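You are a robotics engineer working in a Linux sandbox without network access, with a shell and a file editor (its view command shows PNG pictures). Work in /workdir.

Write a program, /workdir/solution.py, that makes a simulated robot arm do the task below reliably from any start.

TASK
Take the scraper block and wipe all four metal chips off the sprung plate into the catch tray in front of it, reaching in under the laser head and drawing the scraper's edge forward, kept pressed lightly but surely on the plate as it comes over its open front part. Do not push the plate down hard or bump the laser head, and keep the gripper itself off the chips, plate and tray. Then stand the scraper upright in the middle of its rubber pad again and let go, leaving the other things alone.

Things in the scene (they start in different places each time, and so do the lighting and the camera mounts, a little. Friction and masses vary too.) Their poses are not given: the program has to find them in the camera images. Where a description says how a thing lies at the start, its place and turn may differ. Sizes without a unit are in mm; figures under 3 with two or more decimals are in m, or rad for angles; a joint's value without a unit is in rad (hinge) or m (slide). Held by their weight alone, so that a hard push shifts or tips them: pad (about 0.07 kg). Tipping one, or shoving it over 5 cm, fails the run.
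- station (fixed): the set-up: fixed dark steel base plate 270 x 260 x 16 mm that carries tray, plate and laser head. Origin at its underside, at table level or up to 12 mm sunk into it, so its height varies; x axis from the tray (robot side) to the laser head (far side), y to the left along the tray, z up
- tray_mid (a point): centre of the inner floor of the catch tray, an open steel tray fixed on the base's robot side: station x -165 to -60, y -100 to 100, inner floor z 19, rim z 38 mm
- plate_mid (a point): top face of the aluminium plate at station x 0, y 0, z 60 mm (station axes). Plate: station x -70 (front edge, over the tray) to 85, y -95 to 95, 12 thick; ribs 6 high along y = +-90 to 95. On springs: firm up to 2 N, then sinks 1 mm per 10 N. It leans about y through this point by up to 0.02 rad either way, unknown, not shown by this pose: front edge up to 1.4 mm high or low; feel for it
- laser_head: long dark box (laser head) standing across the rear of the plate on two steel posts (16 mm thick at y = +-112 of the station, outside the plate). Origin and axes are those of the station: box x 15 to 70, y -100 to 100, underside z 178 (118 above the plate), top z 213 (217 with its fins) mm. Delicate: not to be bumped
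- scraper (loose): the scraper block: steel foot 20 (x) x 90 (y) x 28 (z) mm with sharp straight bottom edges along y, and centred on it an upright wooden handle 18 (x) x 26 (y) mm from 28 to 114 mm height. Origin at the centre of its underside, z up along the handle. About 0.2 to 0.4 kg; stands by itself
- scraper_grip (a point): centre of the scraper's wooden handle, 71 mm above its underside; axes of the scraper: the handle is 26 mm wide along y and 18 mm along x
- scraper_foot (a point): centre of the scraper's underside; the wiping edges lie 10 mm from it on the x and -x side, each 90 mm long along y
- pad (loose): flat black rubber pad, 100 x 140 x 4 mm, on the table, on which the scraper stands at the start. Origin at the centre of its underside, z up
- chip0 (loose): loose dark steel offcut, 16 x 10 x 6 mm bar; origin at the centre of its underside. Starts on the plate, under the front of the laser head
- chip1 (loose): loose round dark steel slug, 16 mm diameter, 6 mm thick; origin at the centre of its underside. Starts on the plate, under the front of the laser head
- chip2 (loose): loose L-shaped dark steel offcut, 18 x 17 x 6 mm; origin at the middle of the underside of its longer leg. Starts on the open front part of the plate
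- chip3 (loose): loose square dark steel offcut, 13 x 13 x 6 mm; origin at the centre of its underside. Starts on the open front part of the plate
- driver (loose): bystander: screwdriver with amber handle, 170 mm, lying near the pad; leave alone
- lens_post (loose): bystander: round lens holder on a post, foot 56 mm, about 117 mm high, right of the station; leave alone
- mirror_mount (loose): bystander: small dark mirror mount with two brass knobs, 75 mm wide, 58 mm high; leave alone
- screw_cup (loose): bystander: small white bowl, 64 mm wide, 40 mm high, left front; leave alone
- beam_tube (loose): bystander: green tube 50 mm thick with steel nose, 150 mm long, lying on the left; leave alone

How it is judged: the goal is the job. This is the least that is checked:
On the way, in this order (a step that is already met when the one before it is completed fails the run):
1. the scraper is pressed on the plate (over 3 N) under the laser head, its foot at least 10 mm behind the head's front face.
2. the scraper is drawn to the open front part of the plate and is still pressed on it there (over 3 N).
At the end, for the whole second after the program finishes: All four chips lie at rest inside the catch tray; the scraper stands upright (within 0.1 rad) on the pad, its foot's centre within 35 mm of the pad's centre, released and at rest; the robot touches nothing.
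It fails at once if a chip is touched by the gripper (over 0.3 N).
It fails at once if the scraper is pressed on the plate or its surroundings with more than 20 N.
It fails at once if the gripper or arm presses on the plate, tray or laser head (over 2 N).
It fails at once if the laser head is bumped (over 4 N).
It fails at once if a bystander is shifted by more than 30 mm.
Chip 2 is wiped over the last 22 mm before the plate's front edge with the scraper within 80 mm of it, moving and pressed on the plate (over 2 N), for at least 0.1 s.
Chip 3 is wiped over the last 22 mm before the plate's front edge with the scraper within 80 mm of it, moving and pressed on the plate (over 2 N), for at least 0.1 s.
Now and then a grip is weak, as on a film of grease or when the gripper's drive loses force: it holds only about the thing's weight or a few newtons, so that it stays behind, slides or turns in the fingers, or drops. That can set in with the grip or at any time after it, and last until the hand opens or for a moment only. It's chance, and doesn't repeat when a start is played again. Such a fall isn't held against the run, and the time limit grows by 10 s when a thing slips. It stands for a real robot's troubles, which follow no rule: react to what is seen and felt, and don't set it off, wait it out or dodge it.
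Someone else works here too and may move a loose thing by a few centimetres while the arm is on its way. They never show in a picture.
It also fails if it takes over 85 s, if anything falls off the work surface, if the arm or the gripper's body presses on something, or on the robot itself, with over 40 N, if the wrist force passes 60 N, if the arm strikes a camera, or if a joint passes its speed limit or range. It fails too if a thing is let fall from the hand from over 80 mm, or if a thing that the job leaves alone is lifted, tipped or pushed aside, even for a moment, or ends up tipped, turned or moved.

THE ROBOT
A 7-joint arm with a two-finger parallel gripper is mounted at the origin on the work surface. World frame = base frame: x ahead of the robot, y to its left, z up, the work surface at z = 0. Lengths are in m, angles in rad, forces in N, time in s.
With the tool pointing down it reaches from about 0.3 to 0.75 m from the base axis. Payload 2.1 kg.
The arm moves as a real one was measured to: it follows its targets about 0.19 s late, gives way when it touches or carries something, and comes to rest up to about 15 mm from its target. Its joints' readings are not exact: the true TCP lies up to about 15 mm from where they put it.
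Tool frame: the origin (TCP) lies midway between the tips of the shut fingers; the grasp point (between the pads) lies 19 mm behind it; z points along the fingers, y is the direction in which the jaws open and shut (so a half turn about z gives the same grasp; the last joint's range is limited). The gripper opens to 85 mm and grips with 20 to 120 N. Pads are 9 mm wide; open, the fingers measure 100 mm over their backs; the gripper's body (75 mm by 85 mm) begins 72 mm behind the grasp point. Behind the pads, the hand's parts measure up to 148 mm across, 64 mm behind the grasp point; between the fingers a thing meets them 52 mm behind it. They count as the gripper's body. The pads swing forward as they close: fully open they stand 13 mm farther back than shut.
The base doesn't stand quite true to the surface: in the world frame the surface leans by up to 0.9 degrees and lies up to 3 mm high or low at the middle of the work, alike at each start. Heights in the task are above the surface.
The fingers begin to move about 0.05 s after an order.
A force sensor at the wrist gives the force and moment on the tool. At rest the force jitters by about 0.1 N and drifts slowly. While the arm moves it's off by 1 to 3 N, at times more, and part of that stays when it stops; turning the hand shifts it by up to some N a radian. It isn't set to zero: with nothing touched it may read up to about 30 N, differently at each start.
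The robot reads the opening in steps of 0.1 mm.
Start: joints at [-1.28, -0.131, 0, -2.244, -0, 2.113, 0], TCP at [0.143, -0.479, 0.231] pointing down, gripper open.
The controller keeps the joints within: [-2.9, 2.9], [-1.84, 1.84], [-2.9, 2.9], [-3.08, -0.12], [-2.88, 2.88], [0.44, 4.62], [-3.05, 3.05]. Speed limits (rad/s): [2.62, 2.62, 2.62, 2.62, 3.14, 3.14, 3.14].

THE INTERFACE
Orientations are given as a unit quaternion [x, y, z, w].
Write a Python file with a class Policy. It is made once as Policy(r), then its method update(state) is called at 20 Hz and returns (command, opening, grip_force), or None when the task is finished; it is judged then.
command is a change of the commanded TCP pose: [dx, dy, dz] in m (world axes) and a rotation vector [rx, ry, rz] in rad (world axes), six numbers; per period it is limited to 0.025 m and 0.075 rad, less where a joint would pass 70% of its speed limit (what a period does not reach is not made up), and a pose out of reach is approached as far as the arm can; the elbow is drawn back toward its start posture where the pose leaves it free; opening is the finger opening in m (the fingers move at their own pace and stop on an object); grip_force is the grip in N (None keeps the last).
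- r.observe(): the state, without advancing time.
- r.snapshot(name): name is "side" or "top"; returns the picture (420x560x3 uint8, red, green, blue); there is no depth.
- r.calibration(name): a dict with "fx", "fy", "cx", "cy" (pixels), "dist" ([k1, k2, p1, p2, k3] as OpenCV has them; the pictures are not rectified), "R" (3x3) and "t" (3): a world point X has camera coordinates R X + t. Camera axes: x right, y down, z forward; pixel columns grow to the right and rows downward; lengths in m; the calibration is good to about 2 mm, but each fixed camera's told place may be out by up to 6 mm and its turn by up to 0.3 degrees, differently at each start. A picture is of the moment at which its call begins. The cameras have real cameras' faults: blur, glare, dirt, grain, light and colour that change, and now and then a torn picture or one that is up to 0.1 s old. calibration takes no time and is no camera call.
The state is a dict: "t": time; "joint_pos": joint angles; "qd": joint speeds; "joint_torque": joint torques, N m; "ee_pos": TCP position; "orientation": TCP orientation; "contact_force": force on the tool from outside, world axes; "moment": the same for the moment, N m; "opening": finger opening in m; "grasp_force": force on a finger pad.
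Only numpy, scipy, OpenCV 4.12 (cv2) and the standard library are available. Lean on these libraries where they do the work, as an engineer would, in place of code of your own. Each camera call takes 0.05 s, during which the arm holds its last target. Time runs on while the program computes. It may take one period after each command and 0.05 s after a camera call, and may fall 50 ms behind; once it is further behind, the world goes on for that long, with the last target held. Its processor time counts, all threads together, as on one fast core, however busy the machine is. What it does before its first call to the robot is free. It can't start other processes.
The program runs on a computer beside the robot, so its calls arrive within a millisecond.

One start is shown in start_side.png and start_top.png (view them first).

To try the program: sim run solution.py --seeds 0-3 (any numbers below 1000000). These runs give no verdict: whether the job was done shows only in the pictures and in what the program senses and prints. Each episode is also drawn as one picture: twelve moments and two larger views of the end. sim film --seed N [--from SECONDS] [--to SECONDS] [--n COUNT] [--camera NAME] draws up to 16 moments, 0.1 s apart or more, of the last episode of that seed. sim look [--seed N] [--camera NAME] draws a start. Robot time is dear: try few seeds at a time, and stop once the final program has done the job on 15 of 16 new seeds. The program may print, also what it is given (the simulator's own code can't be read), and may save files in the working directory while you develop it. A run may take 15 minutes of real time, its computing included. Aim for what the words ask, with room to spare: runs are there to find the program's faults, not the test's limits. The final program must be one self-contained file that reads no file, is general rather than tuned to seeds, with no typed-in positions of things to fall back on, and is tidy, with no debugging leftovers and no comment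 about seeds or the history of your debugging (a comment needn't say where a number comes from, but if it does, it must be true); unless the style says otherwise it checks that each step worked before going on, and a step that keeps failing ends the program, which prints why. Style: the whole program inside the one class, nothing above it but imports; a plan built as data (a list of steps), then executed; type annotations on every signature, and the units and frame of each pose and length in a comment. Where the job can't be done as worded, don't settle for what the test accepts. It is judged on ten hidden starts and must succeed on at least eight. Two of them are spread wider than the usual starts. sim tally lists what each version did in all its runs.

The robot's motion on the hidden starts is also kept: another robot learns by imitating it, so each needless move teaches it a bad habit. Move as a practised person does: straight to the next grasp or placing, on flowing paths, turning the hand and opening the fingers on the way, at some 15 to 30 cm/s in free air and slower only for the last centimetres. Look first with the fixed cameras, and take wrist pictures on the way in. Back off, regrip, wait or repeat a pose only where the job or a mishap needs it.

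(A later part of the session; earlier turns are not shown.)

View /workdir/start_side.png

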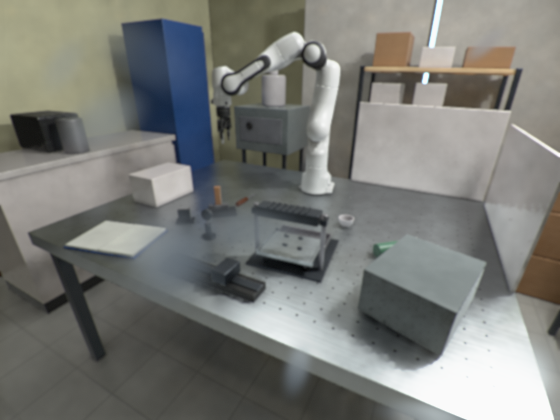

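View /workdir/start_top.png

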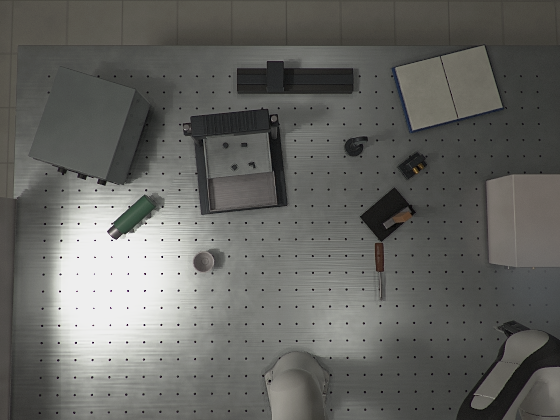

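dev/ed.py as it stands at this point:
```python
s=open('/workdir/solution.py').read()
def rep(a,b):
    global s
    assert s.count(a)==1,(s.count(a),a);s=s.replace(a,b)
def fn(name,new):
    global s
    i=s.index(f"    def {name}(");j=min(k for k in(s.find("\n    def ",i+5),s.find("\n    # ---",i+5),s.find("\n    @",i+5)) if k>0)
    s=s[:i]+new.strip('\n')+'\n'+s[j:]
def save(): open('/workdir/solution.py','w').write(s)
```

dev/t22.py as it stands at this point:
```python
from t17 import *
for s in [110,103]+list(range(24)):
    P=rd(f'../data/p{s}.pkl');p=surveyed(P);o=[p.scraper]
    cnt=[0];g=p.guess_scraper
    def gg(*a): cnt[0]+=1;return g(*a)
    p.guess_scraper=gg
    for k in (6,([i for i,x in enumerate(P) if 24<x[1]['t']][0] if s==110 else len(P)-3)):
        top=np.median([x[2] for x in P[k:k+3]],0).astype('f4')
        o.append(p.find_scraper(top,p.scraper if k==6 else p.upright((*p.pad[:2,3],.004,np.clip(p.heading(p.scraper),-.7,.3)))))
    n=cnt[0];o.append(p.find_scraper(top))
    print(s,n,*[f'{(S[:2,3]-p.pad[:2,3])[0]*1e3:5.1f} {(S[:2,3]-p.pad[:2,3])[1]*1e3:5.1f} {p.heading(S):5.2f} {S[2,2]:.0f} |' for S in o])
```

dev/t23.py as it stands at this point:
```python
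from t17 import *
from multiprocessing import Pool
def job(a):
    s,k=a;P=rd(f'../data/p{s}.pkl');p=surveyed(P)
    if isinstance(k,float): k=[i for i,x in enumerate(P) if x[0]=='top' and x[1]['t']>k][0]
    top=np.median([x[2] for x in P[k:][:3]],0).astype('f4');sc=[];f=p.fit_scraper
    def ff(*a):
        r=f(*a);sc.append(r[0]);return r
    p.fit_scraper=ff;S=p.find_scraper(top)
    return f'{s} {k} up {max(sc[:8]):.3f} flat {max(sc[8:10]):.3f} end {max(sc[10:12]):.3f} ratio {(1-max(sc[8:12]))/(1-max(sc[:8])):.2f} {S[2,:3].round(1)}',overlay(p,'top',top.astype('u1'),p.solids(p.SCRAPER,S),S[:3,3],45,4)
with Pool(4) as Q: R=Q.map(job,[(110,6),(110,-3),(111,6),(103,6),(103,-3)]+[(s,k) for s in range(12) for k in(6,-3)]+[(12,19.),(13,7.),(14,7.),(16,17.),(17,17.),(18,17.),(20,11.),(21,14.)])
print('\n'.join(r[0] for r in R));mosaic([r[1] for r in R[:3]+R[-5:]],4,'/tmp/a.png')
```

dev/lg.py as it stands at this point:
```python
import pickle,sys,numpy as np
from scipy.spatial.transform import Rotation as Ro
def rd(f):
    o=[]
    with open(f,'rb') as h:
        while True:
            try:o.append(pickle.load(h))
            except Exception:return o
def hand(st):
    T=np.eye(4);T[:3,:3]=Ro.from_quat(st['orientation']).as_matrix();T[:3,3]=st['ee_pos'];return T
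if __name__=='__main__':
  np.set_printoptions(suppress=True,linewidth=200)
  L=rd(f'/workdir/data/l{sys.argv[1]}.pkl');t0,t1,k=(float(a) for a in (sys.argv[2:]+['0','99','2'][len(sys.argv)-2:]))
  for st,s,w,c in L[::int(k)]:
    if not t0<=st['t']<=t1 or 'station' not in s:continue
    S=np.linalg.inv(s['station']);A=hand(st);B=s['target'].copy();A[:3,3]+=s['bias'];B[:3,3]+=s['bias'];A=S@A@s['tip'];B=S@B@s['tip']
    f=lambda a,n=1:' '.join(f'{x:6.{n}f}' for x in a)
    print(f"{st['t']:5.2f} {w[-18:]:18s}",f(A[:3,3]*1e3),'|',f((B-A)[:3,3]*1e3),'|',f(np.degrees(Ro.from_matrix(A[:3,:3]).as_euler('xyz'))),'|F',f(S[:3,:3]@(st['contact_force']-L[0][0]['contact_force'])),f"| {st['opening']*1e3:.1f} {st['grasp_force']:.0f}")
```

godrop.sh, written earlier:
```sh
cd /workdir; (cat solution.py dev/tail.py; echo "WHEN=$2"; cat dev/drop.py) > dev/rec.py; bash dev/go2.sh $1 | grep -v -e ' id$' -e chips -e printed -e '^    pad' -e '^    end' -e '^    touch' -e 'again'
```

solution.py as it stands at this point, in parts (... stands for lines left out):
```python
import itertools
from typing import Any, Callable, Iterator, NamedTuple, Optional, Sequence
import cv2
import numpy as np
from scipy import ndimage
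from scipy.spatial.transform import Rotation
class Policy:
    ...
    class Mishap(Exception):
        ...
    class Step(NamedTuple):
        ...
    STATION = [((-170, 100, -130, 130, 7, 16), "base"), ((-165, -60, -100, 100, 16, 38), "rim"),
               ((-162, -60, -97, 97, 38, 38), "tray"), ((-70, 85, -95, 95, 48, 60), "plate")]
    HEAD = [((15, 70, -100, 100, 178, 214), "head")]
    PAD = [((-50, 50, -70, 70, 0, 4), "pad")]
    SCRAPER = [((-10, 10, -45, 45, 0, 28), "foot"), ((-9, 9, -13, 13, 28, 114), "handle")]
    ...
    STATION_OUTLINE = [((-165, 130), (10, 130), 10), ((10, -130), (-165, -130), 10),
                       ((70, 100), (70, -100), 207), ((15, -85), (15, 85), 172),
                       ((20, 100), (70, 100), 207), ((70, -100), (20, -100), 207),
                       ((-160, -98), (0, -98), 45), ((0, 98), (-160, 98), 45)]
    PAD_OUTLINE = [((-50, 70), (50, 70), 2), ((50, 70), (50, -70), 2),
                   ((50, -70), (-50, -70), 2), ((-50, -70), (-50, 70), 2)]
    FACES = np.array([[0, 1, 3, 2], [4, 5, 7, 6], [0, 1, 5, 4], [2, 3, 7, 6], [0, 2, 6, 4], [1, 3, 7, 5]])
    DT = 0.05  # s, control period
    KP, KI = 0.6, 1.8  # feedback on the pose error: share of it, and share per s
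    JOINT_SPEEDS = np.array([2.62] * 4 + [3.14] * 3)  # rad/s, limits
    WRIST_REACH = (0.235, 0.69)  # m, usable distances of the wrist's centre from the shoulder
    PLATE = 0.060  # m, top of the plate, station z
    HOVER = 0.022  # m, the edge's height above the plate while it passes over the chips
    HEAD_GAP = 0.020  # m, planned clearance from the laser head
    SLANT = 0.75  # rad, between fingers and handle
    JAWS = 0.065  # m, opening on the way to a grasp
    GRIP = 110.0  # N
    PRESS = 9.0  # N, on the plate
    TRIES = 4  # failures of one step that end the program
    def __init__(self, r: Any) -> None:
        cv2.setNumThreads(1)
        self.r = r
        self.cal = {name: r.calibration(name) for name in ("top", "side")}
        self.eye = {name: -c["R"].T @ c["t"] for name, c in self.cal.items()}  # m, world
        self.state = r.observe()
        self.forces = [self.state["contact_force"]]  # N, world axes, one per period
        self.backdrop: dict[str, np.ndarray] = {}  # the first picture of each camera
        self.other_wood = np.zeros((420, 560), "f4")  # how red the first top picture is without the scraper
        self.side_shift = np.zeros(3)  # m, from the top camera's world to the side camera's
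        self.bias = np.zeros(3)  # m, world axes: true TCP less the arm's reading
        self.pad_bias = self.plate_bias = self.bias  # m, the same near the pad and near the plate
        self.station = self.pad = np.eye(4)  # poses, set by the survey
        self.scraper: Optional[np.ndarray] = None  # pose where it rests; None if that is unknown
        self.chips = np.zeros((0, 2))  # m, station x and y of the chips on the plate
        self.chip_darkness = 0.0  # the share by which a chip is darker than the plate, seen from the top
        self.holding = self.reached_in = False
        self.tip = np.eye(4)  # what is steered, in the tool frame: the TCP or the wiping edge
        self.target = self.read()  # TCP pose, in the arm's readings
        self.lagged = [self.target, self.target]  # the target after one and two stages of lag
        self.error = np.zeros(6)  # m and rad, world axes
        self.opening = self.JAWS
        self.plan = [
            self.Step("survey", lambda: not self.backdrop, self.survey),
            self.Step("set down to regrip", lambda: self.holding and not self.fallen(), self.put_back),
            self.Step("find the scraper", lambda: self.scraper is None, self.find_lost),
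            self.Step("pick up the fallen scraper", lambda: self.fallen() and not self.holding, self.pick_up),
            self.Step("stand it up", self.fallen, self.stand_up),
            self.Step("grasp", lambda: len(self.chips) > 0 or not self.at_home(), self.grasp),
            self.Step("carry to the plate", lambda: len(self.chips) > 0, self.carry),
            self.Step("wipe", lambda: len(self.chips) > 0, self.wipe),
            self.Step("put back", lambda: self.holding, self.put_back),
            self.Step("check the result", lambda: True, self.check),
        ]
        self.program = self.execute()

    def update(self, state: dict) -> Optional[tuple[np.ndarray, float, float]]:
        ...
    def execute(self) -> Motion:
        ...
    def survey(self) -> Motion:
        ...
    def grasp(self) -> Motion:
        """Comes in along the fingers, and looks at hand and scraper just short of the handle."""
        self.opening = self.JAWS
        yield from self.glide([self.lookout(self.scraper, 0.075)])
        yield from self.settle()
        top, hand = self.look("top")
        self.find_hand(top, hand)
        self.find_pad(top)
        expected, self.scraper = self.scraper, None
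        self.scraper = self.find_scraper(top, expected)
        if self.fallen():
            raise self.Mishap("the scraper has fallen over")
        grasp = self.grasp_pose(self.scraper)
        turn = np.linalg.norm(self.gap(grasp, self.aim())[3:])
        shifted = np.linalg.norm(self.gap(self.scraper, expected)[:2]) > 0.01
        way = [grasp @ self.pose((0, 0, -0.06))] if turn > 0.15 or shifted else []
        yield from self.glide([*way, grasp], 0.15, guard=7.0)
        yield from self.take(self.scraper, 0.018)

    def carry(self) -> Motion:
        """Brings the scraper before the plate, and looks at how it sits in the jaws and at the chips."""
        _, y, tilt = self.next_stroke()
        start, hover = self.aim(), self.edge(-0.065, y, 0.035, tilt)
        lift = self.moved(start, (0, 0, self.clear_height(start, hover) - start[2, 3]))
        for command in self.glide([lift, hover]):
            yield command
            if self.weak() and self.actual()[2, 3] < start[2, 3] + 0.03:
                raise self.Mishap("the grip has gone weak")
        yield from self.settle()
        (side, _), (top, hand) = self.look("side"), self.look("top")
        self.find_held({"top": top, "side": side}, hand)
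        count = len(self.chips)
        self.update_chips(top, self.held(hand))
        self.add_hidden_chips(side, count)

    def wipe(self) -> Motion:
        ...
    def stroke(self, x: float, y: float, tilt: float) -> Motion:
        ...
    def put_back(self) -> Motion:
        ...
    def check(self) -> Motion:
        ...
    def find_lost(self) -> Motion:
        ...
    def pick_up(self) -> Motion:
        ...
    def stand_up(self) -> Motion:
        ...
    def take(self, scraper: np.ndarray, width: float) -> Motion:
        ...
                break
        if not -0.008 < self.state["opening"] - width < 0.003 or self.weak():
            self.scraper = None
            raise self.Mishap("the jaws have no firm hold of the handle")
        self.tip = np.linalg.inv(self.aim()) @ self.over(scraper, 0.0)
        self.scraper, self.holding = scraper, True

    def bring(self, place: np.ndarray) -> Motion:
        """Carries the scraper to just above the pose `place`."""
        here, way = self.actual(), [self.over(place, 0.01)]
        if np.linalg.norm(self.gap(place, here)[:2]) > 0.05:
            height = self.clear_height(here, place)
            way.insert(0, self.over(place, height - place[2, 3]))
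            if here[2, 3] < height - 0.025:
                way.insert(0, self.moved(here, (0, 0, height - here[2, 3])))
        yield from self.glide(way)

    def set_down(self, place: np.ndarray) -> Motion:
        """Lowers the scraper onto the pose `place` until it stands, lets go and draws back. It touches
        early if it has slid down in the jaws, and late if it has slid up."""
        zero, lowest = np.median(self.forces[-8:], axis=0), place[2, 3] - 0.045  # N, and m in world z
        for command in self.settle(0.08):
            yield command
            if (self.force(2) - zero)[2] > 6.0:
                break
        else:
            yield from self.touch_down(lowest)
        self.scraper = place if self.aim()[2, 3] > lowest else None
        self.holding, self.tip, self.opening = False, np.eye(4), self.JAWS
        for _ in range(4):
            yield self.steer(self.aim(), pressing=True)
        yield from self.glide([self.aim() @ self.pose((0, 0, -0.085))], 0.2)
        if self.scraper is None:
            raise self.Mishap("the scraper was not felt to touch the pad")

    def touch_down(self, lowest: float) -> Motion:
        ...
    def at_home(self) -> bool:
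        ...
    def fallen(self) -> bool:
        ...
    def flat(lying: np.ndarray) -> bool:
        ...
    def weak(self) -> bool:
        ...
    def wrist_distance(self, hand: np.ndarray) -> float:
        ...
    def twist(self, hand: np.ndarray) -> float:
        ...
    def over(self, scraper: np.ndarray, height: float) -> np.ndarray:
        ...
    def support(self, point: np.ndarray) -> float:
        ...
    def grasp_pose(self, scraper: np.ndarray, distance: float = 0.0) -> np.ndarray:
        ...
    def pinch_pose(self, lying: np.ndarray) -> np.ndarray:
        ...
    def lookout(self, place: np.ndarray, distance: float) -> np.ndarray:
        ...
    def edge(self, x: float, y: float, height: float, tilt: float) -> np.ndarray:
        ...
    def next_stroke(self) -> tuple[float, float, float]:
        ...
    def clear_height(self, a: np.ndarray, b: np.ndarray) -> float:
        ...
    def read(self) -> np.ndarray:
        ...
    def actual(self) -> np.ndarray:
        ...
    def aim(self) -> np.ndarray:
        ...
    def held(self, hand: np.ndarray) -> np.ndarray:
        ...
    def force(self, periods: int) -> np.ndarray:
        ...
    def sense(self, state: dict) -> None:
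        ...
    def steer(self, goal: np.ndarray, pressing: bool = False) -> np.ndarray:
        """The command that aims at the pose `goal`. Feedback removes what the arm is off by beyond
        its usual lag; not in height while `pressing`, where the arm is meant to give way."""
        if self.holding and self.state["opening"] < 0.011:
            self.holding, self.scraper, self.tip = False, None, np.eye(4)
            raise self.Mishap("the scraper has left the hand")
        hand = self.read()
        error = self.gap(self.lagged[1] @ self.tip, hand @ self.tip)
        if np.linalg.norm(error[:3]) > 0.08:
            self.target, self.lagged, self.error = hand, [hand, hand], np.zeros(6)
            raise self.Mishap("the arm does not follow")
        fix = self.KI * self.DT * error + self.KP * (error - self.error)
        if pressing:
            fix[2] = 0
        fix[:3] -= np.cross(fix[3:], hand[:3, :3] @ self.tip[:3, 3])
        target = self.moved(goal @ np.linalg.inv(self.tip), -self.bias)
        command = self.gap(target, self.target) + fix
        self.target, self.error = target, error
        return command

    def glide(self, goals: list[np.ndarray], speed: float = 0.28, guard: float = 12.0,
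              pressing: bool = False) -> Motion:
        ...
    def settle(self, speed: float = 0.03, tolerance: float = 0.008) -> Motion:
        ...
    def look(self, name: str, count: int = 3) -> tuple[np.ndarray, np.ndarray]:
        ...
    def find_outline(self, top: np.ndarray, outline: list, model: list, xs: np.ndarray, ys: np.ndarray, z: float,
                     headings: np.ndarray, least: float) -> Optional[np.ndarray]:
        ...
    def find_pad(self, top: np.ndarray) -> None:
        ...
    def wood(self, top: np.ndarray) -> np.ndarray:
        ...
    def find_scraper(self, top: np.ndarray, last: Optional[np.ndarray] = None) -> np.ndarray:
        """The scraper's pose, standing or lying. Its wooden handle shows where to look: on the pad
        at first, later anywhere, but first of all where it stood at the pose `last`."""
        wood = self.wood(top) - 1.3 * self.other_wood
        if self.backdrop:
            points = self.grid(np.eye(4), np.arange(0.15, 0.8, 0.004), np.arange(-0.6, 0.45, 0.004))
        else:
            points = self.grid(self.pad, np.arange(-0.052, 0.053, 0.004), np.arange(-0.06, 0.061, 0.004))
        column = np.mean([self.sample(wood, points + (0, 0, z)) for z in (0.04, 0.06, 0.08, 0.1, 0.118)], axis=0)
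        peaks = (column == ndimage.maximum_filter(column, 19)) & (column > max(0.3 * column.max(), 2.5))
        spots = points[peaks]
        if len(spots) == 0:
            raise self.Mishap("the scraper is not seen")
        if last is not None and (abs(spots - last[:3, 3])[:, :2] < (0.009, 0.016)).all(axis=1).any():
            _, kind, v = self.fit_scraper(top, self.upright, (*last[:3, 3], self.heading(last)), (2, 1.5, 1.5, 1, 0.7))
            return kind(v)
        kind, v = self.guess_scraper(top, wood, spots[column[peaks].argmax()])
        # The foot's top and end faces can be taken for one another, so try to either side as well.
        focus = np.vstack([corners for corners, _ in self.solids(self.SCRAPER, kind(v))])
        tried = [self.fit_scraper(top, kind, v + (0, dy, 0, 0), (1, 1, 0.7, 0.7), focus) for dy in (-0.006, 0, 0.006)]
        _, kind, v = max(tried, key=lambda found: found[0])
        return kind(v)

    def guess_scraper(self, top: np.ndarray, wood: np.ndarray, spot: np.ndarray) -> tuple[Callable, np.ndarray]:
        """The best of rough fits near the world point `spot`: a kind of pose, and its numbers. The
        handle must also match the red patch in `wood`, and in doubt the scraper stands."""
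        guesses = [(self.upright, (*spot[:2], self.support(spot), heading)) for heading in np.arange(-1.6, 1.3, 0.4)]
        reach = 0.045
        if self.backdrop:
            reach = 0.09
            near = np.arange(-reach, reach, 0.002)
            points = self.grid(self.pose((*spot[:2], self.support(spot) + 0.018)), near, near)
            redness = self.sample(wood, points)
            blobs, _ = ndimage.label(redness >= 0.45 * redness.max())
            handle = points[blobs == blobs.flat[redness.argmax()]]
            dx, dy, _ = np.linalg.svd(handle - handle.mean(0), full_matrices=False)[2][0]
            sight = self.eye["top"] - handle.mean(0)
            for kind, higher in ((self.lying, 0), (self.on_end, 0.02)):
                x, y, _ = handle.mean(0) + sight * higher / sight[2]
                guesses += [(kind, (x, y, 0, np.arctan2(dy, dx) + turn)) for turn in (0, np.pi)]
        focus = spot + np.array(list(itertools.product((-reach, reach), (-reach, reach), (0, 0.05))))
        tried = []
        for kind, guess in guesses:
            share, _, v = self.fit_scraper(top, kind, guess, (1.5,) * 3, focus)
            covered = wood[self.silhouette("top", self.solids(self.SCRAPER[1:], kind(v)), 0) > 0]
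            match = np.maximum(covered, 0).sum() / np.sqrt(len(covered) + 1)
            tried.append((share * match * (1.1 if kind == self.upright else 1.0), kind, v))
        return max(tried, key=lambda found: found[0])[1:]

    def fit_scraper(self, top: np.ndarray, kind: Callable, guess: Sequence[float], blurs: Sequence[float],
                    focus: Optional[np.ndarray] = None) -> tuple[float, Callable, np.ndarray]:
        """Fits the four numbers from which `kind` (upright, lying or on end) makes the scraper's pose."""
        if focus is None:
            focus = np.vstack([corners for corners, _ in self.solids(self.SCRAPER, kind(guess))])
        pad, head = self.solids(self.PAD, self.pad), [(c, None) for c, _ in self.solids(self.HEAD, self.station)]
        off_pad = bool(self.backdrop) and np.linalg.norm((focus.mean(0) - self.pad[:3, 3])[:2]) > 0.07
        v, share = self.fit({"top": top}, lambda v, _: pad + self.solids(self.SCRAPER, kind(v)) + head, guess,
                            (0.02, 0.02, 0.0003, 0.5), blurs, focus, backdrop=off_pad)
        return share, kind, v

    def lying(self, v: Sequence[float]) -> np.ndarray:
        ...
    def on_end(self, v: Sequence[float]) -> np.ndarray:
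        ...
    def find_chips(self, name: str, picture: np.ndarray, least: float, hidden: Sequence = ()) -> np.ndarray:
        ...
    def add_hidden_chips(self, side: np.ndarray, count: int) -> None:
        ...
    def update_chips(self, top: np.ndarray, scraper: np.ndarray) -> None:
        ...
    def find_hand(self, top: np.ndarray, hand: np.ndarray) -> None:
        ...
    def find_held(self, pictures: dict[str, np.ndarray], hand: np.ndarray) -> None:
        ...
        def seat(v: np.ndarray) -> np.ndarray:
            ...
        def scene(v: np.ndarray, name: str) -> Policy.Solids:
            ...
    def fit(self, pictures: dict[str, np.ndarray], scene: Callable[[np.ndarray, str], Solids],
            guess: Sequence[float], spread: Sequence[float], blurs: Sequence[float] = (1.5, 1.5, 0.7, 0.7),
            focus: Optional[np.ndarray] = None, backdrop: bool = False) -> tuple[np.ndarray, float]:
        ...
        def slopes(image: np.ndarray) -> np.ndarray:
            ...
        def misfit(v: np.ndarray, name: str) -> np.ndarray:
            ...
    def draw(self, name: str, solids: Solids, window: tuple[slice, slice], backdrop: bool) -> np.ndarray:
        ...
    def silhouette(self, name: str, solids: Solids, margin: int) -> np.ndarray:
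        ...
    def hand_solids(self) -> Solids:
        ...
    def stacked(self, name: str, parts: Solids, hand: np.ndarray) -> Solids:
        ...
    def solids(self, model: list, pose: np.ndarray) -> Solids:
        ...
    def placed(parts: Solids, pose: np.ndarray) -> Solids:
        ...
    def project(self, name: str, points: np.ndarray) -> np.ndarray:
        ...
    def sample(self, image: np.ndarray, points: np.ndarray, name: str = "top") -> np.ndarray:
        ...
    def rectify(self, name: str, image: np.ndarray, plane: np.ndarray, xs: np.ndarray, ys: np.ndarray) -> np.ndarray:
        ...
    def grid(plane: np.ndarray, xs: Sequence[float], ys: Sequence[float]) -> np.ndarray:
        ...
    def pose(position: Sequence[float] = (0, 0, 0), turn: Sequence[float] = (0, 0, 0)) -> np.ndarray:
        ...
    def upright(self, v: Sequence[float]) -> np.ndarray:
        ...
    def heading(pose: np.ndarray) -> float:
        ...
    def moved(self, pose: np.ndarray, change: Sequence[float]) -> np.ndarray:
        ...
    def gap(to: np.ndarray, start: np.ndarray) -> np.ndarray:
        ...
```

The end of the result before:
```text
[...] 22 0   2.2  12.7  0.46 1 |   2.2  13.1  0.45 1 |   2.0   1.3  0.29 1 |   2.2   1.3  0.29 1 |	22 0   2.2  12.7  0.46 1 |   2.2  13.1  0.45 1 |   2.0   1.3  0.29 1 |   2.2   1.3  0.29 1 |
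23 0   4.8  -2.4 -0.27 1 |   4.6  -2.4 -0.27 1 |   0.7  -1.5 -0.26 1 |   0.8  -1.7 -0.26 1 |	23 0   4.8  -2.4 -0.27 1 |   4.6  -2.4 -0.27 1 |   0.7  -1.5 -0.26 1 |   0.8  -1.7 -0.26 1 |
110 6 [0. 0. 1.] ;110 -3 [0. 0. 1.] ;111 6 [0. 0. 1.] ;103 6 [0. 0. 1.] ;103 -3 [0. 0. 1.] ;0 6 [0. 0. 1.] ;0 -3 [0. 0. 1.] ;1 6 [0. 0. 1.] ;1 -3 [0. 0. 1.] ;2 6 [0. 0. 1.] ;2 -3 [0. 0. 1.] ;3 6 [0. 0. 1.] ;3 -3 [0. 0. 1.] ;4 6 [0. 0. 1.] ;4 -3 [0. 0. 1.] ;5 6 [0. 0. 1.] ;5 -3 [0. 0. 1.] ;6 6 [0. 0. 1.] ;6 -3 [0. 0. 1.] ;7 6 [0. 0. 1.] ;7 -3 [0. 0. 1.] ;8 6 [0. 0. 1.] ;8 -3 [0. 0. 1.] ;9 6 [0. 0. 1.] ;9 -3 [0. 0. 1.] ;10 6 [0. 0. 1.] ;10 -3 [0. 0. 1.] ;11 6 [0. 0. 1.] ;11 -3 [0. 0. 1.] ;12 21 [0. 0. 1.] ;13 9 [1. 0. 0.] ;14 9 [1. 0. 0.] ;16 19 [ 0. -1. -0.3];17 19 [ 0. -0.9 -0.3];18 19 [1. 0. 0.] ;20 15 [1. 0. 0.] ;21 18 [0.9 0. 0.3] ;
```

```bash
cd /workdir/dev; OMP_NUM_THREADS=1 python3 - <<'E'
from ed import *
rep('''        guesses = [(self.upright, (*spot[:2], self.support(spot), heading)) for heading in np.arange(-1.6, 1.3, 0.4)]
''','''        guesses = {self.upright: [(*spot[:2], self.support(spot), heading) for heading in np.arange(-1.6, 1.3, 0.4)]}
''')
rep('''guesses += [(kind, (x, y, 0, np.arctan2(dy, dx) + turn)) for turn in (0, np.pi)]''','''guesses[kind] = [(x, y, 0, np.arctan2(dy, dx) + turn) for turn in (0, np.pi)]''')
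rep('''        for kind, guess in guesses:
            share, _, v = self.fit_scraper(top, kind, guess, (1.5,) * 3, focus)
''','''        for kind, starts in guesses.items():
            fits = [self.fit_scraper(top, kind, start, (1.5,) * 3, focus) for start in starts]
            share, v = max(fits, key=lambda found: found[0])
''')
rep('''            _, kind, v = self.fit_scraper(top, self.upright, (*last[:3, 3], self.heading(last)), (2, 1.5, 1.5, 1, 0.7))
            return kind(v)
''','''            _, v = self.fit_scraper(top, self.upright, (*last[:3, 3], self.heading(last)), (2, 1.5, 1.5, 1, 0.7))
            return self.upright(v)
''')
rep('''        _, kind, v = max(tried, key=lambda found: found[0])
        return kind(v)
''','''        return kind(max(tried, key=lambda found: found[0])[1])
''')
rep('''-> tuple[float, Callable, np.ndarray]:
        """Fits the four numbers from which `kind` (upright, lying or on end) makes the scraper's pose."""''','''-> tuple[float, np.ndarray]:
        """Fits the four numbers from which `kind` (upright, lying or on end) makes the scraper's pose.
        Returns the fit's score and the numbers."""''')
rep("        return share, kind, v\n","        return share, v\n")
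save()
E
OMP_NUM_THREADS=1 python3 t22.py > /tmp/o3; diff /tmp/o2 /tmp/o3; OMP_NUM_THREADS=1 python3 t23.py | awk '{print $1,$2,$11,$12,$13,$14}' | tr '\n' ';'; cd ..; awk 'length>120{print NR}' solution.py; sed -n '/def wood/,/def find_chips/p' solution.py
(cat solution.py dev/tail.py; cat <<'E'

_Rb = Policy
class Policy(_Rb):
    def survey(s):
        yield from super().survey()
        k=-1 if s.pad[1,3]<-.28 else 1
        s.scraper=s.moved(s.scraper,(.03*k,-.025*k,0,0,0,.3*k));s.pad=s.moved(s.pad,(-.02*k,-.03*k,0,0,0,.1));s.chips[0]+=(-.015,.025*k)
        print('shift',k)
E
) > dev/rec.py; bash dev/go2.sh 109-110 | grep -v -e " id" -e drawn
```

```text
1c1
< 110 0 -11.8  11.5  0.37 1 | -11.7  11.8  0.36 1 |   2.6   2.1  0.31 1 |   2.6   2.2  0.31 1 |
---
> 110 1 -11.8  11.5  0.37 1 | -11.7  11.6  0.36 1 |  95.5 535.0 -1.21 1 |  95.5 535.0 -1.21 1 |
110 6 [0. 0. 1.] ;110 -3 [0. 0. 1.] ;111 6 [0. 0. 1.] ;103 6 [0. 0. 1.] ;103 -3 [0. 0. 1.] ;0 6 [0. 0. 1.] ;0 -3 [0. 0. 1.] ;1 6 [0. 0. 1.] ;1 -3 [0. 0. 1.] ;2 6 [0. 0. 1.] ;2 -3 [0. 0. 1.] ;3 6 [0. 0. 1.] ;3 -3 [0. 0. 1.] ;4 6 [0. 0. 1.] ;4 -3 [0. 0. 1.] ;5 6 [0. 0. 1.] ;5 -3 [0. 0. 1.] ;6 6 [0. 0. 1.] ;6 -3 [0. 0. 1.] ;7 6 [0. 0. 1.] ;7 -3 [0. 0. 1.] ;8 6 [0. 0. 1.] ;8 -3 [0. 0. 1.] ;9 6 [0. 0. 1.] ;9 -3 [0. 0. 1.] ;10 6 [0. 0. 1.] ;10 -3 [0. 0. 1.] ;11 6 [0. 0. 1.] ;11 -3 [0. 0. 1.] ;12 21 [0. 0. 1.] ;13 9 [1. 0. 0.] ;14 9 [1. 0. 0.] ;16 19 [ 0. -1. -0.3];17 19 [ 0. -0.9 -0.3];18 19 [1. 0. 0.] ;20 15 [1. 0. 0.] ;21 18 [0.9 0. 0.3] ;    def wood(self, top: np.ndarray) -> np.ndarray:
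        """How much redder than its wider surroundings each pixel is; broad casts of colour drop out."""
        red = cv2.GaussianBlur(top[..., 0] - top[..., 1] * top[..., 0].mean() / top[..., 1].mean(), (0, 0), 1.5)
        cast = cv2.medianBlur(cv2.resize(red, (28, 21), interpolation=cv2.INTER_AREA), 5)
        return red - cv2.resize(cast, red.shape[::-1])

    def find_scraper(self, top: np.ndarray, last: Optional[np.ndarray] = None) -> np.ndarray:
        """The scraper's pose, standing or lying. Its wooden handle shows where to look: on the pad
        at first, later anywhere, but first of all where it stood at the pose `last`."""
        wood = self.wood(top) - 1.3 * self.other_wood
        if self.backdrop:
            points = self.grid(np.eye(4), np.arange(0.15, 0.8, 0.004), np.arange(-0.6, 0.45, 0.004))
        else:
            points = self.grid(self.pad, np.arange(-0.052, 0.053, 0.004), np.arange(-0.06, 0.061, 0.004))
        column = np.mean([self.sample(wood, points + (0, 0, z)) for z in (0.04, 0.06, 0.08, 0.1, 0.118)], axis=0)
        peaks = (column == ndimage.maximum_filter(column, 19)) & (column > max(0.3 * column.max(), 2.5))
        spots = points[peaks]
        if len(spots) == 0:
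            raise self.Mishap("the scraper is not seen")
        if last is not None and (abs(spots - last[:3, 3])[:, :2] < (0.009, 0.016)).all(axis=1).any():
            _, v = self.fit_scraper(top, self.upright, (*last[:3, 3], self.heading(last)), (2, 1.5, 1.5, 1, 0.7))
            return self.upright(v)
        kind, v = self.guess_scraper(top, wood, spots[column[peaks].argmax()])
        # The foot's top and end faces can be taken for one another, so try to either side as well.
        focus = np.vstack([corners for corners, _ in self.solids(self.SCRAPER, kind(v))])
        tried = [self.fit_scraper(top, kind, v + (0, dy, 0, 0), (1, 1, 0.7, 0.7), focus) for dy in (-0.006, 0, 0.006)]
        return kind(max(tried, key=lambda found: found[0])[1])

    def guess_scraper(self, top: np.ndarray, wood: np.ndarray, spot: np.ndarray) -> tuple[Callable, np.ndarray]:
        """The best of rough fits near the world point `spot`: a kind of pose, and its numbers. The
        handle must also match the red patch in `wood`, and in doubt the scraper stands."""
        guesses = {self.upright: [(*spot[:2], self.support(spot), heading) for heading in np.arange(-1.6, 1.3, 0.4)]}
        reach = 0.045
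        if self.backdrop:
            reach = 0.09
            near = np.arange(-reach, reach, 0.002)
            points = self.grid(self.pose((*spot[:2], self.support(spot) + 0.018)), near, near)
            redness = self.sample(wood, points)
            blobs, _ = ndimage.label(redness >= 0.45 * redness.max())
            handle = points[blobs == blobs.flat[redness.argmax()]]
            dx, dy, _ = np.linalg.svd(handle - handle.mean(0), full_matrices=False)[2][0]
            sight = self.eye["top"] - handle.mean(0)
            for kind, higher in ((self.lying, 0), (self.on_end, 0.02)):
                x, y, _ = handle.mean(0) + sight * higher / sight[2]
                guesses[kind] = [(x, y, 0, np.arctan2(dy, dx) + turn) for turn in (0, np.pi)]
        focus = spot + np.array(list(itertools.product((-reach, reach), (-reach, reach), (0, 0.05))))
        tried = []
        for kind, starts in guesses.items():
            fits = [self.fit_scraper(top, kind, start, (1.5,) * 3, focus) for start in starts]
            share, v = max(fits, key=lambda found: found[0])
            covered = wood[self.silhouette("top", self.solids(self.SCRAPER[1:], kind(v)), 0) > 0]
            match = np.maximum(covered, 0).sum() / np.sqrt(len(covered) + 1)
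            tried.append((share * match * (1.1 if kind == self.upright else 1.0), kind, v))
        return max(tried, key=lambda found: found[0])[1:]

    def fit_scraper(self, top: np.ndarray, kind: Callable, guess: Sequence[float], blurs: Sequence[float],
                    focus: Optional[np.ndarray] = None) -> tuple[float, np.ndarray]:
        """Fits the four numbers from which `kind` (upright, lying or on end) makes the scraper's pose.
        Returns the fit's score and the numbers."""
        if focus is None:
            focus = np.vstack([corners for corners, _ in self.solids(self.SCRAPER, kind(guess))])
        pad, head = self.solids(self.PAD, self.pad), [(c, None) for c, _ in self.solids(self.HEAD, self.station)]
        off_pad = bool(self.backdrop) and np.linalg.norm((focus.mean(0) - self.pad[:3, 3])[:2]) > 0.07
        v, share = self.fit({"top": top}, lambda v, _: pad + self.solids(self.SCRAPER, kind(v)) + head, guess,
                            (0.02, 0.02, 0.0003, 0.5), blurs, focus, backdrop=off_pad)
        return share, v

    def lying(self, v: Sequence[float]) -> np.ndarray:
        """Pose of a scraper on its broad side, x up, the handle resting on whatever is under it. From
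        world x and y of the handle's middle (m), a lift (m), and the direction (rad) from foot to handle."""
        along = np.array([np.cos(v[3]), np.sin(v[3]), 0])
        foot = np.array([v[0], v[1], 0]) - 0.071 * along
        floor = self.support(foot + 0.014 * along)
        rise = max(0, *(np.arctan2(self.support(foot + d * along) - floor, d) for d in np.arange(0.036, 0.115, 0.006)))
        return self.upright((*foot[:2], floor + 0.01 + v[2], v[3] + np.pi)) @ self.pose(turn=(0, rise - np.pi / 2, 0))

    def on_end(self, v: Sequence[float]) -> np.ndarray:
        """Pose of a scraper on its foot's end, y down, the handle tipped onto whatever is under it.
        The numbers are those of `lying`."""
        middle, along = np.array([v[0], v[1], 0]), np.array([np.cos(v[3]), np.sin(v[3]), 0])
        floor = self.support(middle - 0.056 * along)
        droop = np.arctan2(0.032 + floor - self.support(middle + 0.034 * along), 0.086)
        x, y, _ = middle - (0.043 * np.cos(droop) + 0.045 * np.sin(droop)) * along
        corner = self.upright((x, y, floor + v[2], v[3] + np.pi)) @ self.pose(turn=(0, -droop - np.pi / 2, 0))
        return corner @ self.pose((0.045, 0, -0.028), (0, 0, np.pi / 2))

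    def find_chips(self, name: str, picture: np.ndarray, least: float, hidden: Sequence = ()) -> np.ndarray:
seed 109: ran (24.72 s, 1.12 s of it while the program computed)
  peaks (forces smoothed over 0.04 s; joint_speed as a share of its limit): {'wrist_N': 7.28, 'joint_speed': 0.45}
  printed:
    shift 1
    Done: the plate is clear and the scraper stands on its pad.
seed 110: ran (33.32 s, 1.92 s of it while the program computed)
  peaks (forces smoothed over 0.04 s; joint_speed as a share of its limit): {'wrist_N': 11.88, 'joint_speed': 0.3}
  printed:
    shift -1
    5.7 s, carry to the plate: the grip has gone weak
    6.0 s, set down to regrip: the scraper has left the hand
    Done: the plate is clear and the scraper stands on its pad.
2 run
```

```bash
cd /workdir/dev; python3 lg.py 110 2.3 7.2 2
```

```text
 2.38 grasp/settle       -372.8 -454.7  138.2 |    3.6    3.0    3.1 | -180.0   42.2 -107.5 |F    0.1    0.5   -1.4 | 65.0 0
 2.48 grasp/glide        -376.9 -448.6  136.4 |    1.9    2.3    4.1 |  179.9   42.8 -107.9 |F   -0.6   -0.4   -1.6 | 65.0 0
 3.29 grasp/glide        -375.4 -450.5  139.5 |    2.2    3.0    0.6 |  180.0   42.8 -108.0 |F   -0.4   -0.1   -1.0 | 65.0 0
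 3.39 grasp/glide        -375.2 -449.7  139.8 |    5.4    0.2   -0.4 |  179.9   42.9 -107.9 |F   -0.8   -0.2   -1.3 | 65.0 0
 3.49 grasp/glide        -373.4 -448.0  140.5 |    8.0   -4.3   -2.2 |  179.9   43.2 -107.6 |F   -1.1   -0.0   -1.2 | 65.0 0
 3.59 grasp/glide        -368.3 -447.3  142.1 |    8.2   -8.4   -4.9 | -179.9   43.4 -106.6 |F   -1.7    0.7   -1.0 | 65.0 0
 3.69 grasp/glide        -362.9 -448.6  142.9 |    8.5  -10.6   -7.0 | -179.9   43.4 -104.3 |F   -1.4    1.1   -1.2 | 65.0 0
 3.79 grasp/glide        -357.5 -451.7  142.4 |    8.9  -11.1   -7.8 |  180.0   43.1 -101.0 |F   -0.6   -0.3   -0.5 | 65.0 0
 3.89 grasp/glide        -351.8 -455.6  140.4 |    8.6  -10.7   -7.0 |  179.9   42.9  -97.5 |F   -1.0   -0.5   -0.7 | 65.0 0
 3.99 grasp/glide        -346.1 -459.5  137.5 |    7.8   -9.3   -5.8 |  179.8   43.0  -94.0 |F    1.0    0.3   -0.2 | 65.0 0
 4.09 grasp/glide        -341.1 -463.2  134.3 |    6.0   -3.9   -8.1 |  179.8   43.2  -90.8 |F    0.2    0.7   -1.4 | 65.0 0
 4.19 grasp/glide        -336.7 -466.7  131.1 |    3.2    5.1  -13.2 |  179.9   43.2  -87.8 |F    0.2    0.7   -0.6 | 65.0 0
 4.29 grasp/glide        -332.7 -468.1  126.2 |   -1.0   14.6  -17.8 |  180.0   43.1  -85.4 |F    0.3   -1.4   -0.3 | 65.0 0
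 4.39 grasp/glide        -330.7 -464.0  119.7 |   -4.2   19.1  -20.7 |  179.8   43.5  -83.7 |F   -0.2   -0.1    0.1 | 65.0 0
 4.49 grasp/glide        -330.1 -456.4  112.8 |   -5.8   18.5  -21.4 |  179.6   44.2  -82.8 |F    0.4    0.1   -0.5 | 65.0 0
 4.59 grasp/glide        -330.4 -449.3  102.6 |   -6.1   15.4  -15.5 |  179.6   44.3  -82.4 |F    0.6    0.7   -0.4 | 65.0 0
 4.69 grasp/take/settle  -332.0 -443.0   90.7 |   -4.5    9.5   -4.0 |  179.7   44.2  -82.3 |F   -0.1    1.6   -2.1 | 65.0 0
 4.79 grasp/take/settle  -334.6 -437.2   82.5 |   -1.9    3.7    4.2 |  179.6   44.3  -82.2 |F   -0.6    0.3   -2.3 | 65.0 0
 4.89 grasp/take/settle  -336.5 -433.8   81.3 |   -0.1    0.3    5.4 |  179.6   44.4  -82.2 |F    0.4    1.1   -2.3 | 65.0 0
 4.99 grasp/take         -336.5 -434.3   84.8 |   -0.0    0.8    1.9 |  179.6   44.1  -82.1 |F    0.0    0.2   -1.5 | 65.0 0
 5.09 grasp/take         -336.1 -436.2   89.2 |   -0.5    2.7   -2.5 |  179.7   43.5  -82.0 |F    0.4    0.1   -0.9 | 51.6 0
 5.19 grasp/take         -336.2 -437.0   91.4 |   -0.4    3.5   -4.7 |  179.7   43.1  -82.0 |F    0.2    0.5   -0.5 | 36.6 0
 5.29 grasp/take         -336.9 -436.0   90.3 |    0.3    2.5   -3.6 |  179.6   43.1  -82.0 |F    0.2    0.5   -0.8 | 21.5 0
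 5.39 carry              -344.9 -452.6   14.2 |    0.5    2.9    0.1 |   -0.1    0.2    8.2 |F    0.9   -1.8    4.3 | 15.6 108
 5.49 carry              -344.9 -452.6   14.2 |    0.5    2.9    9.4 |   -0.1    0.2    8.3 |F    1.1   -1.0    2.3 | 15.6 108
 5.59 carry              -344.8 -452.7   14.4 |    0.4    2.9   22.5 |   -0.1    0.2    8.3 |F    1.0    0.2   -1.5 | 15.6 108
 5.69 carry              -344.7 -452.9   15.4 |    0.3    3.2   36.7 |   -0.2    0.3    8.4 |F    0.5    0.6   -4.2 | 17.0 45
 5.79 t_back/bring/glide -344.9 -453.5   21.2 |    1.4    2.5   27.9 |   -0.4    0.3    8.4 |F   -0.4   -0.2   -3.9 | 17.5 16
 5.89 t_back/bring/glide -345.4 -452.1   35.4 |    3.9   -1.9    6.6 |   -0.3    0.1    8.4 |F   -1.4    0.7   -2.0 | 17.5 8
 5.99 t_back/bring/glide -344.4 -454.3   48.2 |    5.3   -3.5  -15.2 |   -0.8   -0.1    8.2 |F   -0.4    0.7   -0.9 | 13.0 14
 6.09 find_lost/glide    -335.8 -439.0  128.1 |    5.4   -5.2  -16.6 | -179.4   41.8  -81.9 |F    0.2    0.4    0.6 | 0.0 0
 6.19 find_lost/glide    -335.6 -438.1  125.7 |    5.8  -12.0   -7.9 | -179.4   42.5  -82.8 |F    0.6   -1.8   15.6 | 13.5 6
 6.29 find_lost/glide    -334.5 -439.3  125.7 |    5.4  -18.5    0.4 | -179.4   42.8  -83.5 |F   -0.6    3.0    7.2 | 28.4 4
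 6.39 find_lost/glide    -334.1 -440.7  125.0 |    5.0  -27.2   11.1 | -179.6   43.2  -83.9 |F   -1.2    4.0    4.3 | 43.5 3
 6.49 find_lost/glide    -332.2 -446.6  125.8 |    1.1  -34.7   21.6 | -179.6   43.2  -84.1 |F    0.2    3.1    0.7 | 58.5 1
 6.59 find_lost/glide    -329.9 -459.9  129.7 |   -4.7  -34.9   27.7 | -179.7   42.6  -84.9 |F    1.5    0.8   -1.8 | 65.0 0
 6.69 find_lost/glide    -330.4 -477.5  138.5 |   -8.6  -29.3   26.5 |  179.8   42.0  -87.1 |F    0.7   -0.4   -2.1 | 65.0 0
 6.79 find_lost/glide    -332.9 -494.1  151.0 |  -10.5  -24.5   21.5 |  179.6   41.8  -90.7 |F    0.2    1.5   -1.4 | 65.0 0
 6.89 find_lost/glide    -338.2 -508.8  162.0 |   -9.1  -20.1   16.9 |  179.9   41.9  -95.0 |F   -1.0    0.7    1.1 | 65.0 0
 6.99 find_lost/glide    -345.0 -521.8  168.5 |   -5.0  -14.3   15.0 | -179.7   42.3  -99.4 |F   -1.3    0.6   -0.0 | 65.0 0
 7.09 find_lost/glide    -351.2 -531.6  172.4 |    0.3   -7.1   12.7 | -179.5   42.7 -103.3 |F   -0.7    0.1   -1.7 | 65.0 0
 7.19 find_lost/settle   -354.3 -537.7  175.5 |    3.4   -1.0    9.6 | -179.5   43.1 -106.2 |F   -2.1    0.2   -1.2 | 65.0 0
```

```bash
cd /workdir/dev; OMP_NUM_THREADS=1 python3 - <<'E'
from ed import *
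rep('''            if self.weak() and self.actual()[2, 3] < start[2, 3] + 0.03:
                raise self.Mishap("the grip has gone weak")
''','''            gone = self.gap(self.actual(), start)
            if self.weak() and np.linalg.norm(gone[:2]) < 0.03:
                if gone[2] < 0.012:
                    self.let_go()
                else:
                    yield from self.settle()
                raise self.Mishap("the grip has gone weak")
''')
rep('''        self.holding, self.tip, self.opening = False, np.eye(4), self.JAWS
''','''        self.let_go()
''')
rep('''            self.holding, self.scraper, self.tip = False, None, np.eye(4)
''','''            self.let_go()
            self.scraper = None
''')
rep('''    def bring(self''','''    def let_go(self) -> None:
        """Opens the jaws; from then on the TCP is steered."""
        self.holding, self.tip, self.opening = False, np.eye(4), self.JAWS

    def bring(self''')
rep('''        self.opening = self.JAWS
        here = self.aim()
''','''        self.opening = self.JAWS
        sinking = np.clip(self.gap(self.actual(), self.aim())[2], 0, 0.022)  # m still to go down
        here = self.moved(self.aim(), (0, 0, sinking))
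        yield self.steer(here)
''')
save()
E
cd ..; bash dev/godrop.sh 9 "[('carry',0.25,0.5,0,99)]"; bash dev/godrop.sh 10 "[('carry',0.55,0.5,0,99)]"; cd dev; python3 lg.py 10 5 9 3
```

```text
seed 9: ran (25.8 s, 0.75 s of it while the program computed)
  peaks (forces smoothed over 0.04 s; joint_speed as a share of its limit): {'wrist_N': 8.13, 'joint_speed': 0.3}
    inject ('carry', 0.25, 0.5, 0, 99)
    5.1 s, carry to the plate: the grip has gone weak
    Done: the plate is clear and the scraper stands on its pad.
seed 9 drawn, picture: /workdir/pics/film_97_9.png
1 run
seed 10: ran (51.93 s, 1.18 s of it while the program computed)
  peaks (forces smoothed over 0.04 s; joint_speed as a share of its limit): {'wrist_N': 11.88, 'joint_speed': 0.68}
    inject ('carry', 0.55, 0.5, 0, 99)
    6.0 s, carry to the plate: the grip has gone weak
    10.0 s, set down to regrip: the scraper was not felt to touch the pad
    Done: the plate is clear and the scraper stands on its pad.
seed 10 drawn, picture: /workdir/pics/film_98_10.png
1 run
 5.07 carry              -197.3 -513.6   12.5 |   -0.7    1.3   23.1 |    0.2    0.1  -22.5 |F    0.5   -0.0   -2.1 | 15.6 107
 5.22 carry              -196.4 -514.7   16.1 |   -1.6    2.7   42.7 |   -0.0   -0.2  -22.5 |F   -0.2    0.5   -4.0 | 15.6 107
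 5.37 carry              -194.6 -516.2   34.9 |   -1.6   10.7   45.5 |   -0.4   -0.8  -22.0 |F    1.0    0.3   -4.9 | 15.6 107
 5.52 carry/settle       -193.4 -513.3   67.8 |   -1.6   11.7   18.3 |   -0.4   -1.1  -21.7 |F    0.5    0.7   -2.1 | 17.9 8
 5.67 carry/settle       -191.5 -509.3   91.6 |   -3.6    7.7   -5.4 |   -0.7   -1.8  -21.6 |F    0.9    0.5   -0.3 | 17.9 7
 5.82 carry/settle       -196.4 -501.5   90.6 |    1.3   -0.1   -4.5 |   -0.4   -1.1  -21.4 |F    0.4   -0.3   -2.6 | 18.1 2
 5.97 t_back/bring/glide -199.5 -496.0   84.9 |    4.4   -5.7    0.3 |    0.3   -0.5  -21.6 |F   -0.0    1.2   -0.2 | 18.1 0
 6.12 t_back/bring/glide -199.1 -497.2   85.7 |    4.0   -5.3  -12.0 |    0.4   -0.6  -21.9 |F   -0.0    0.1   -0.1 | 18.1 0
 6.27 t_back/bring/glide -199.0 -497.5   85.3 |    4.1   -6.3  -30.8 |    0.5   -0.6  -21.9 |F   -0.1    0.1    0.8 | 18.1 0
 6.42 t_back/bring/glide -197.9 -499.2   74.8 |    3.0   -6.1  -39.9 |    0.5   -0.5  -22.4 |F    0.1    0.1    0.7 | 18.1 0
 6.57 t_back/bring/glide -196.0 -499.5   50.4 |    1.1   -6.7  -28.5 |    0.9   -0.4  -22.9 |F   -0.6    0.1   -0.3 | 18.1 0
 6.72 put_back/set_down  -195.7 -497.0   25.7 |    0.8   -9.3   -5.6 |    1.4    0.1  -22.9 |F    0.5    0.3   -0.2 | 17.9 0
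 6.92 et_down/touch_down -193.6 -499.8   17.8 |   -1.2   -6.5    1.0 |    1.2    0.1  -22.6 |F    0.3    0.5   -0.3 | 17.9 0
 7.07 et_down/touch_down -190.1 -506.0   22.0 |   -4.7   -0.3   -7.5 |    0.7   -0.6  -22.6 |F    0.7    0.0    0.4 | 17.9 0
 7.22 et_down/touch_down -190.6 -507.4   22.0 |   -4.2    1.1  -11.7 |    0.4   -0.6  -22.5 |F    0.2    0.1   -0.0 | 17.9 0
 7.37 et_down/touch_down -192.0 -507.3   20.8 |   -2.9    1.1  -14.7 |    0.3   -0.4  -22.4 |F   -0.0    0.4    0.5 | 17.9 0
 7.52 et_down/touch_down -193.2 -505.9   18.2 |   -1.6   -0.4  -16.3 |    0.4   -0.2  -22.3 |F   -0.0    0.3    0.9 | 17.9 0
 7.67 et_down/touch_down -194.3 -504.7   14.5 |   -0.5   -1.6  -16.8 |    0.5    0.1  -22.3 |F    0.5    0.2    0.4 | 17.9 0
 7.82 et_down/touch_down -194.5 -505.3   10.2 |   -0.3   -1.0  -16.7 |    0.4    0.2  -22.4 |F    0.3    0.3    0.4 | 17.9 0
 7.97 et_down/touch_down -194.4 -505.6    6.1 |   -0.5   -0.7  -16.8 |    0.3    0.2  -22.5 |F   -0.2   -0.2    0.6 | 17.9 0
 8.12 et_down/touch_down -194.3 -505.6    2.0 |   -0.5   -0.7  -16.9 |    0.2    0.2  -22.4 |F    0.0    1.0    0.4 | 17.8 0
 8.27 et_down/touch_down -194.5 -505.7   -2.1 |   -0.4   -0.6  -17.0 |    0.2    0.1  -22.4 |F    0.2    0.8    0.3 | 17.8 0
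 8.42 et_down/touch_down -194.6 -505.9   -6.3 |   -0.2   -0.4  -16.9 |    0.2    0.1  -22.4 |F   -0.3    0.6    0.4 | 17.8 0
 8.57 et_down/touch_down -194.7 -505.9  -10.6 |   -0.1   -0.4  -16.9 |    0.1    0.1  -22.3 |F   -0.1    0.1    0.3 | 17.8 0
 8.72 et_down/touch_down -194.7 -505.8  -14.8 |   -0.1   -0.5  -16.9 |    0.1    0.1  -22.3 |F   -0.1    0.6    0.3 | 17.8 0
 8.87 et_down/touch_down -194.9 -505.7  -19.0 |    0.0   -0.6  -16.9 |    0.1    0.1  -22.3 |F   -0.3    0.5    0.0 | 17.8 0
```

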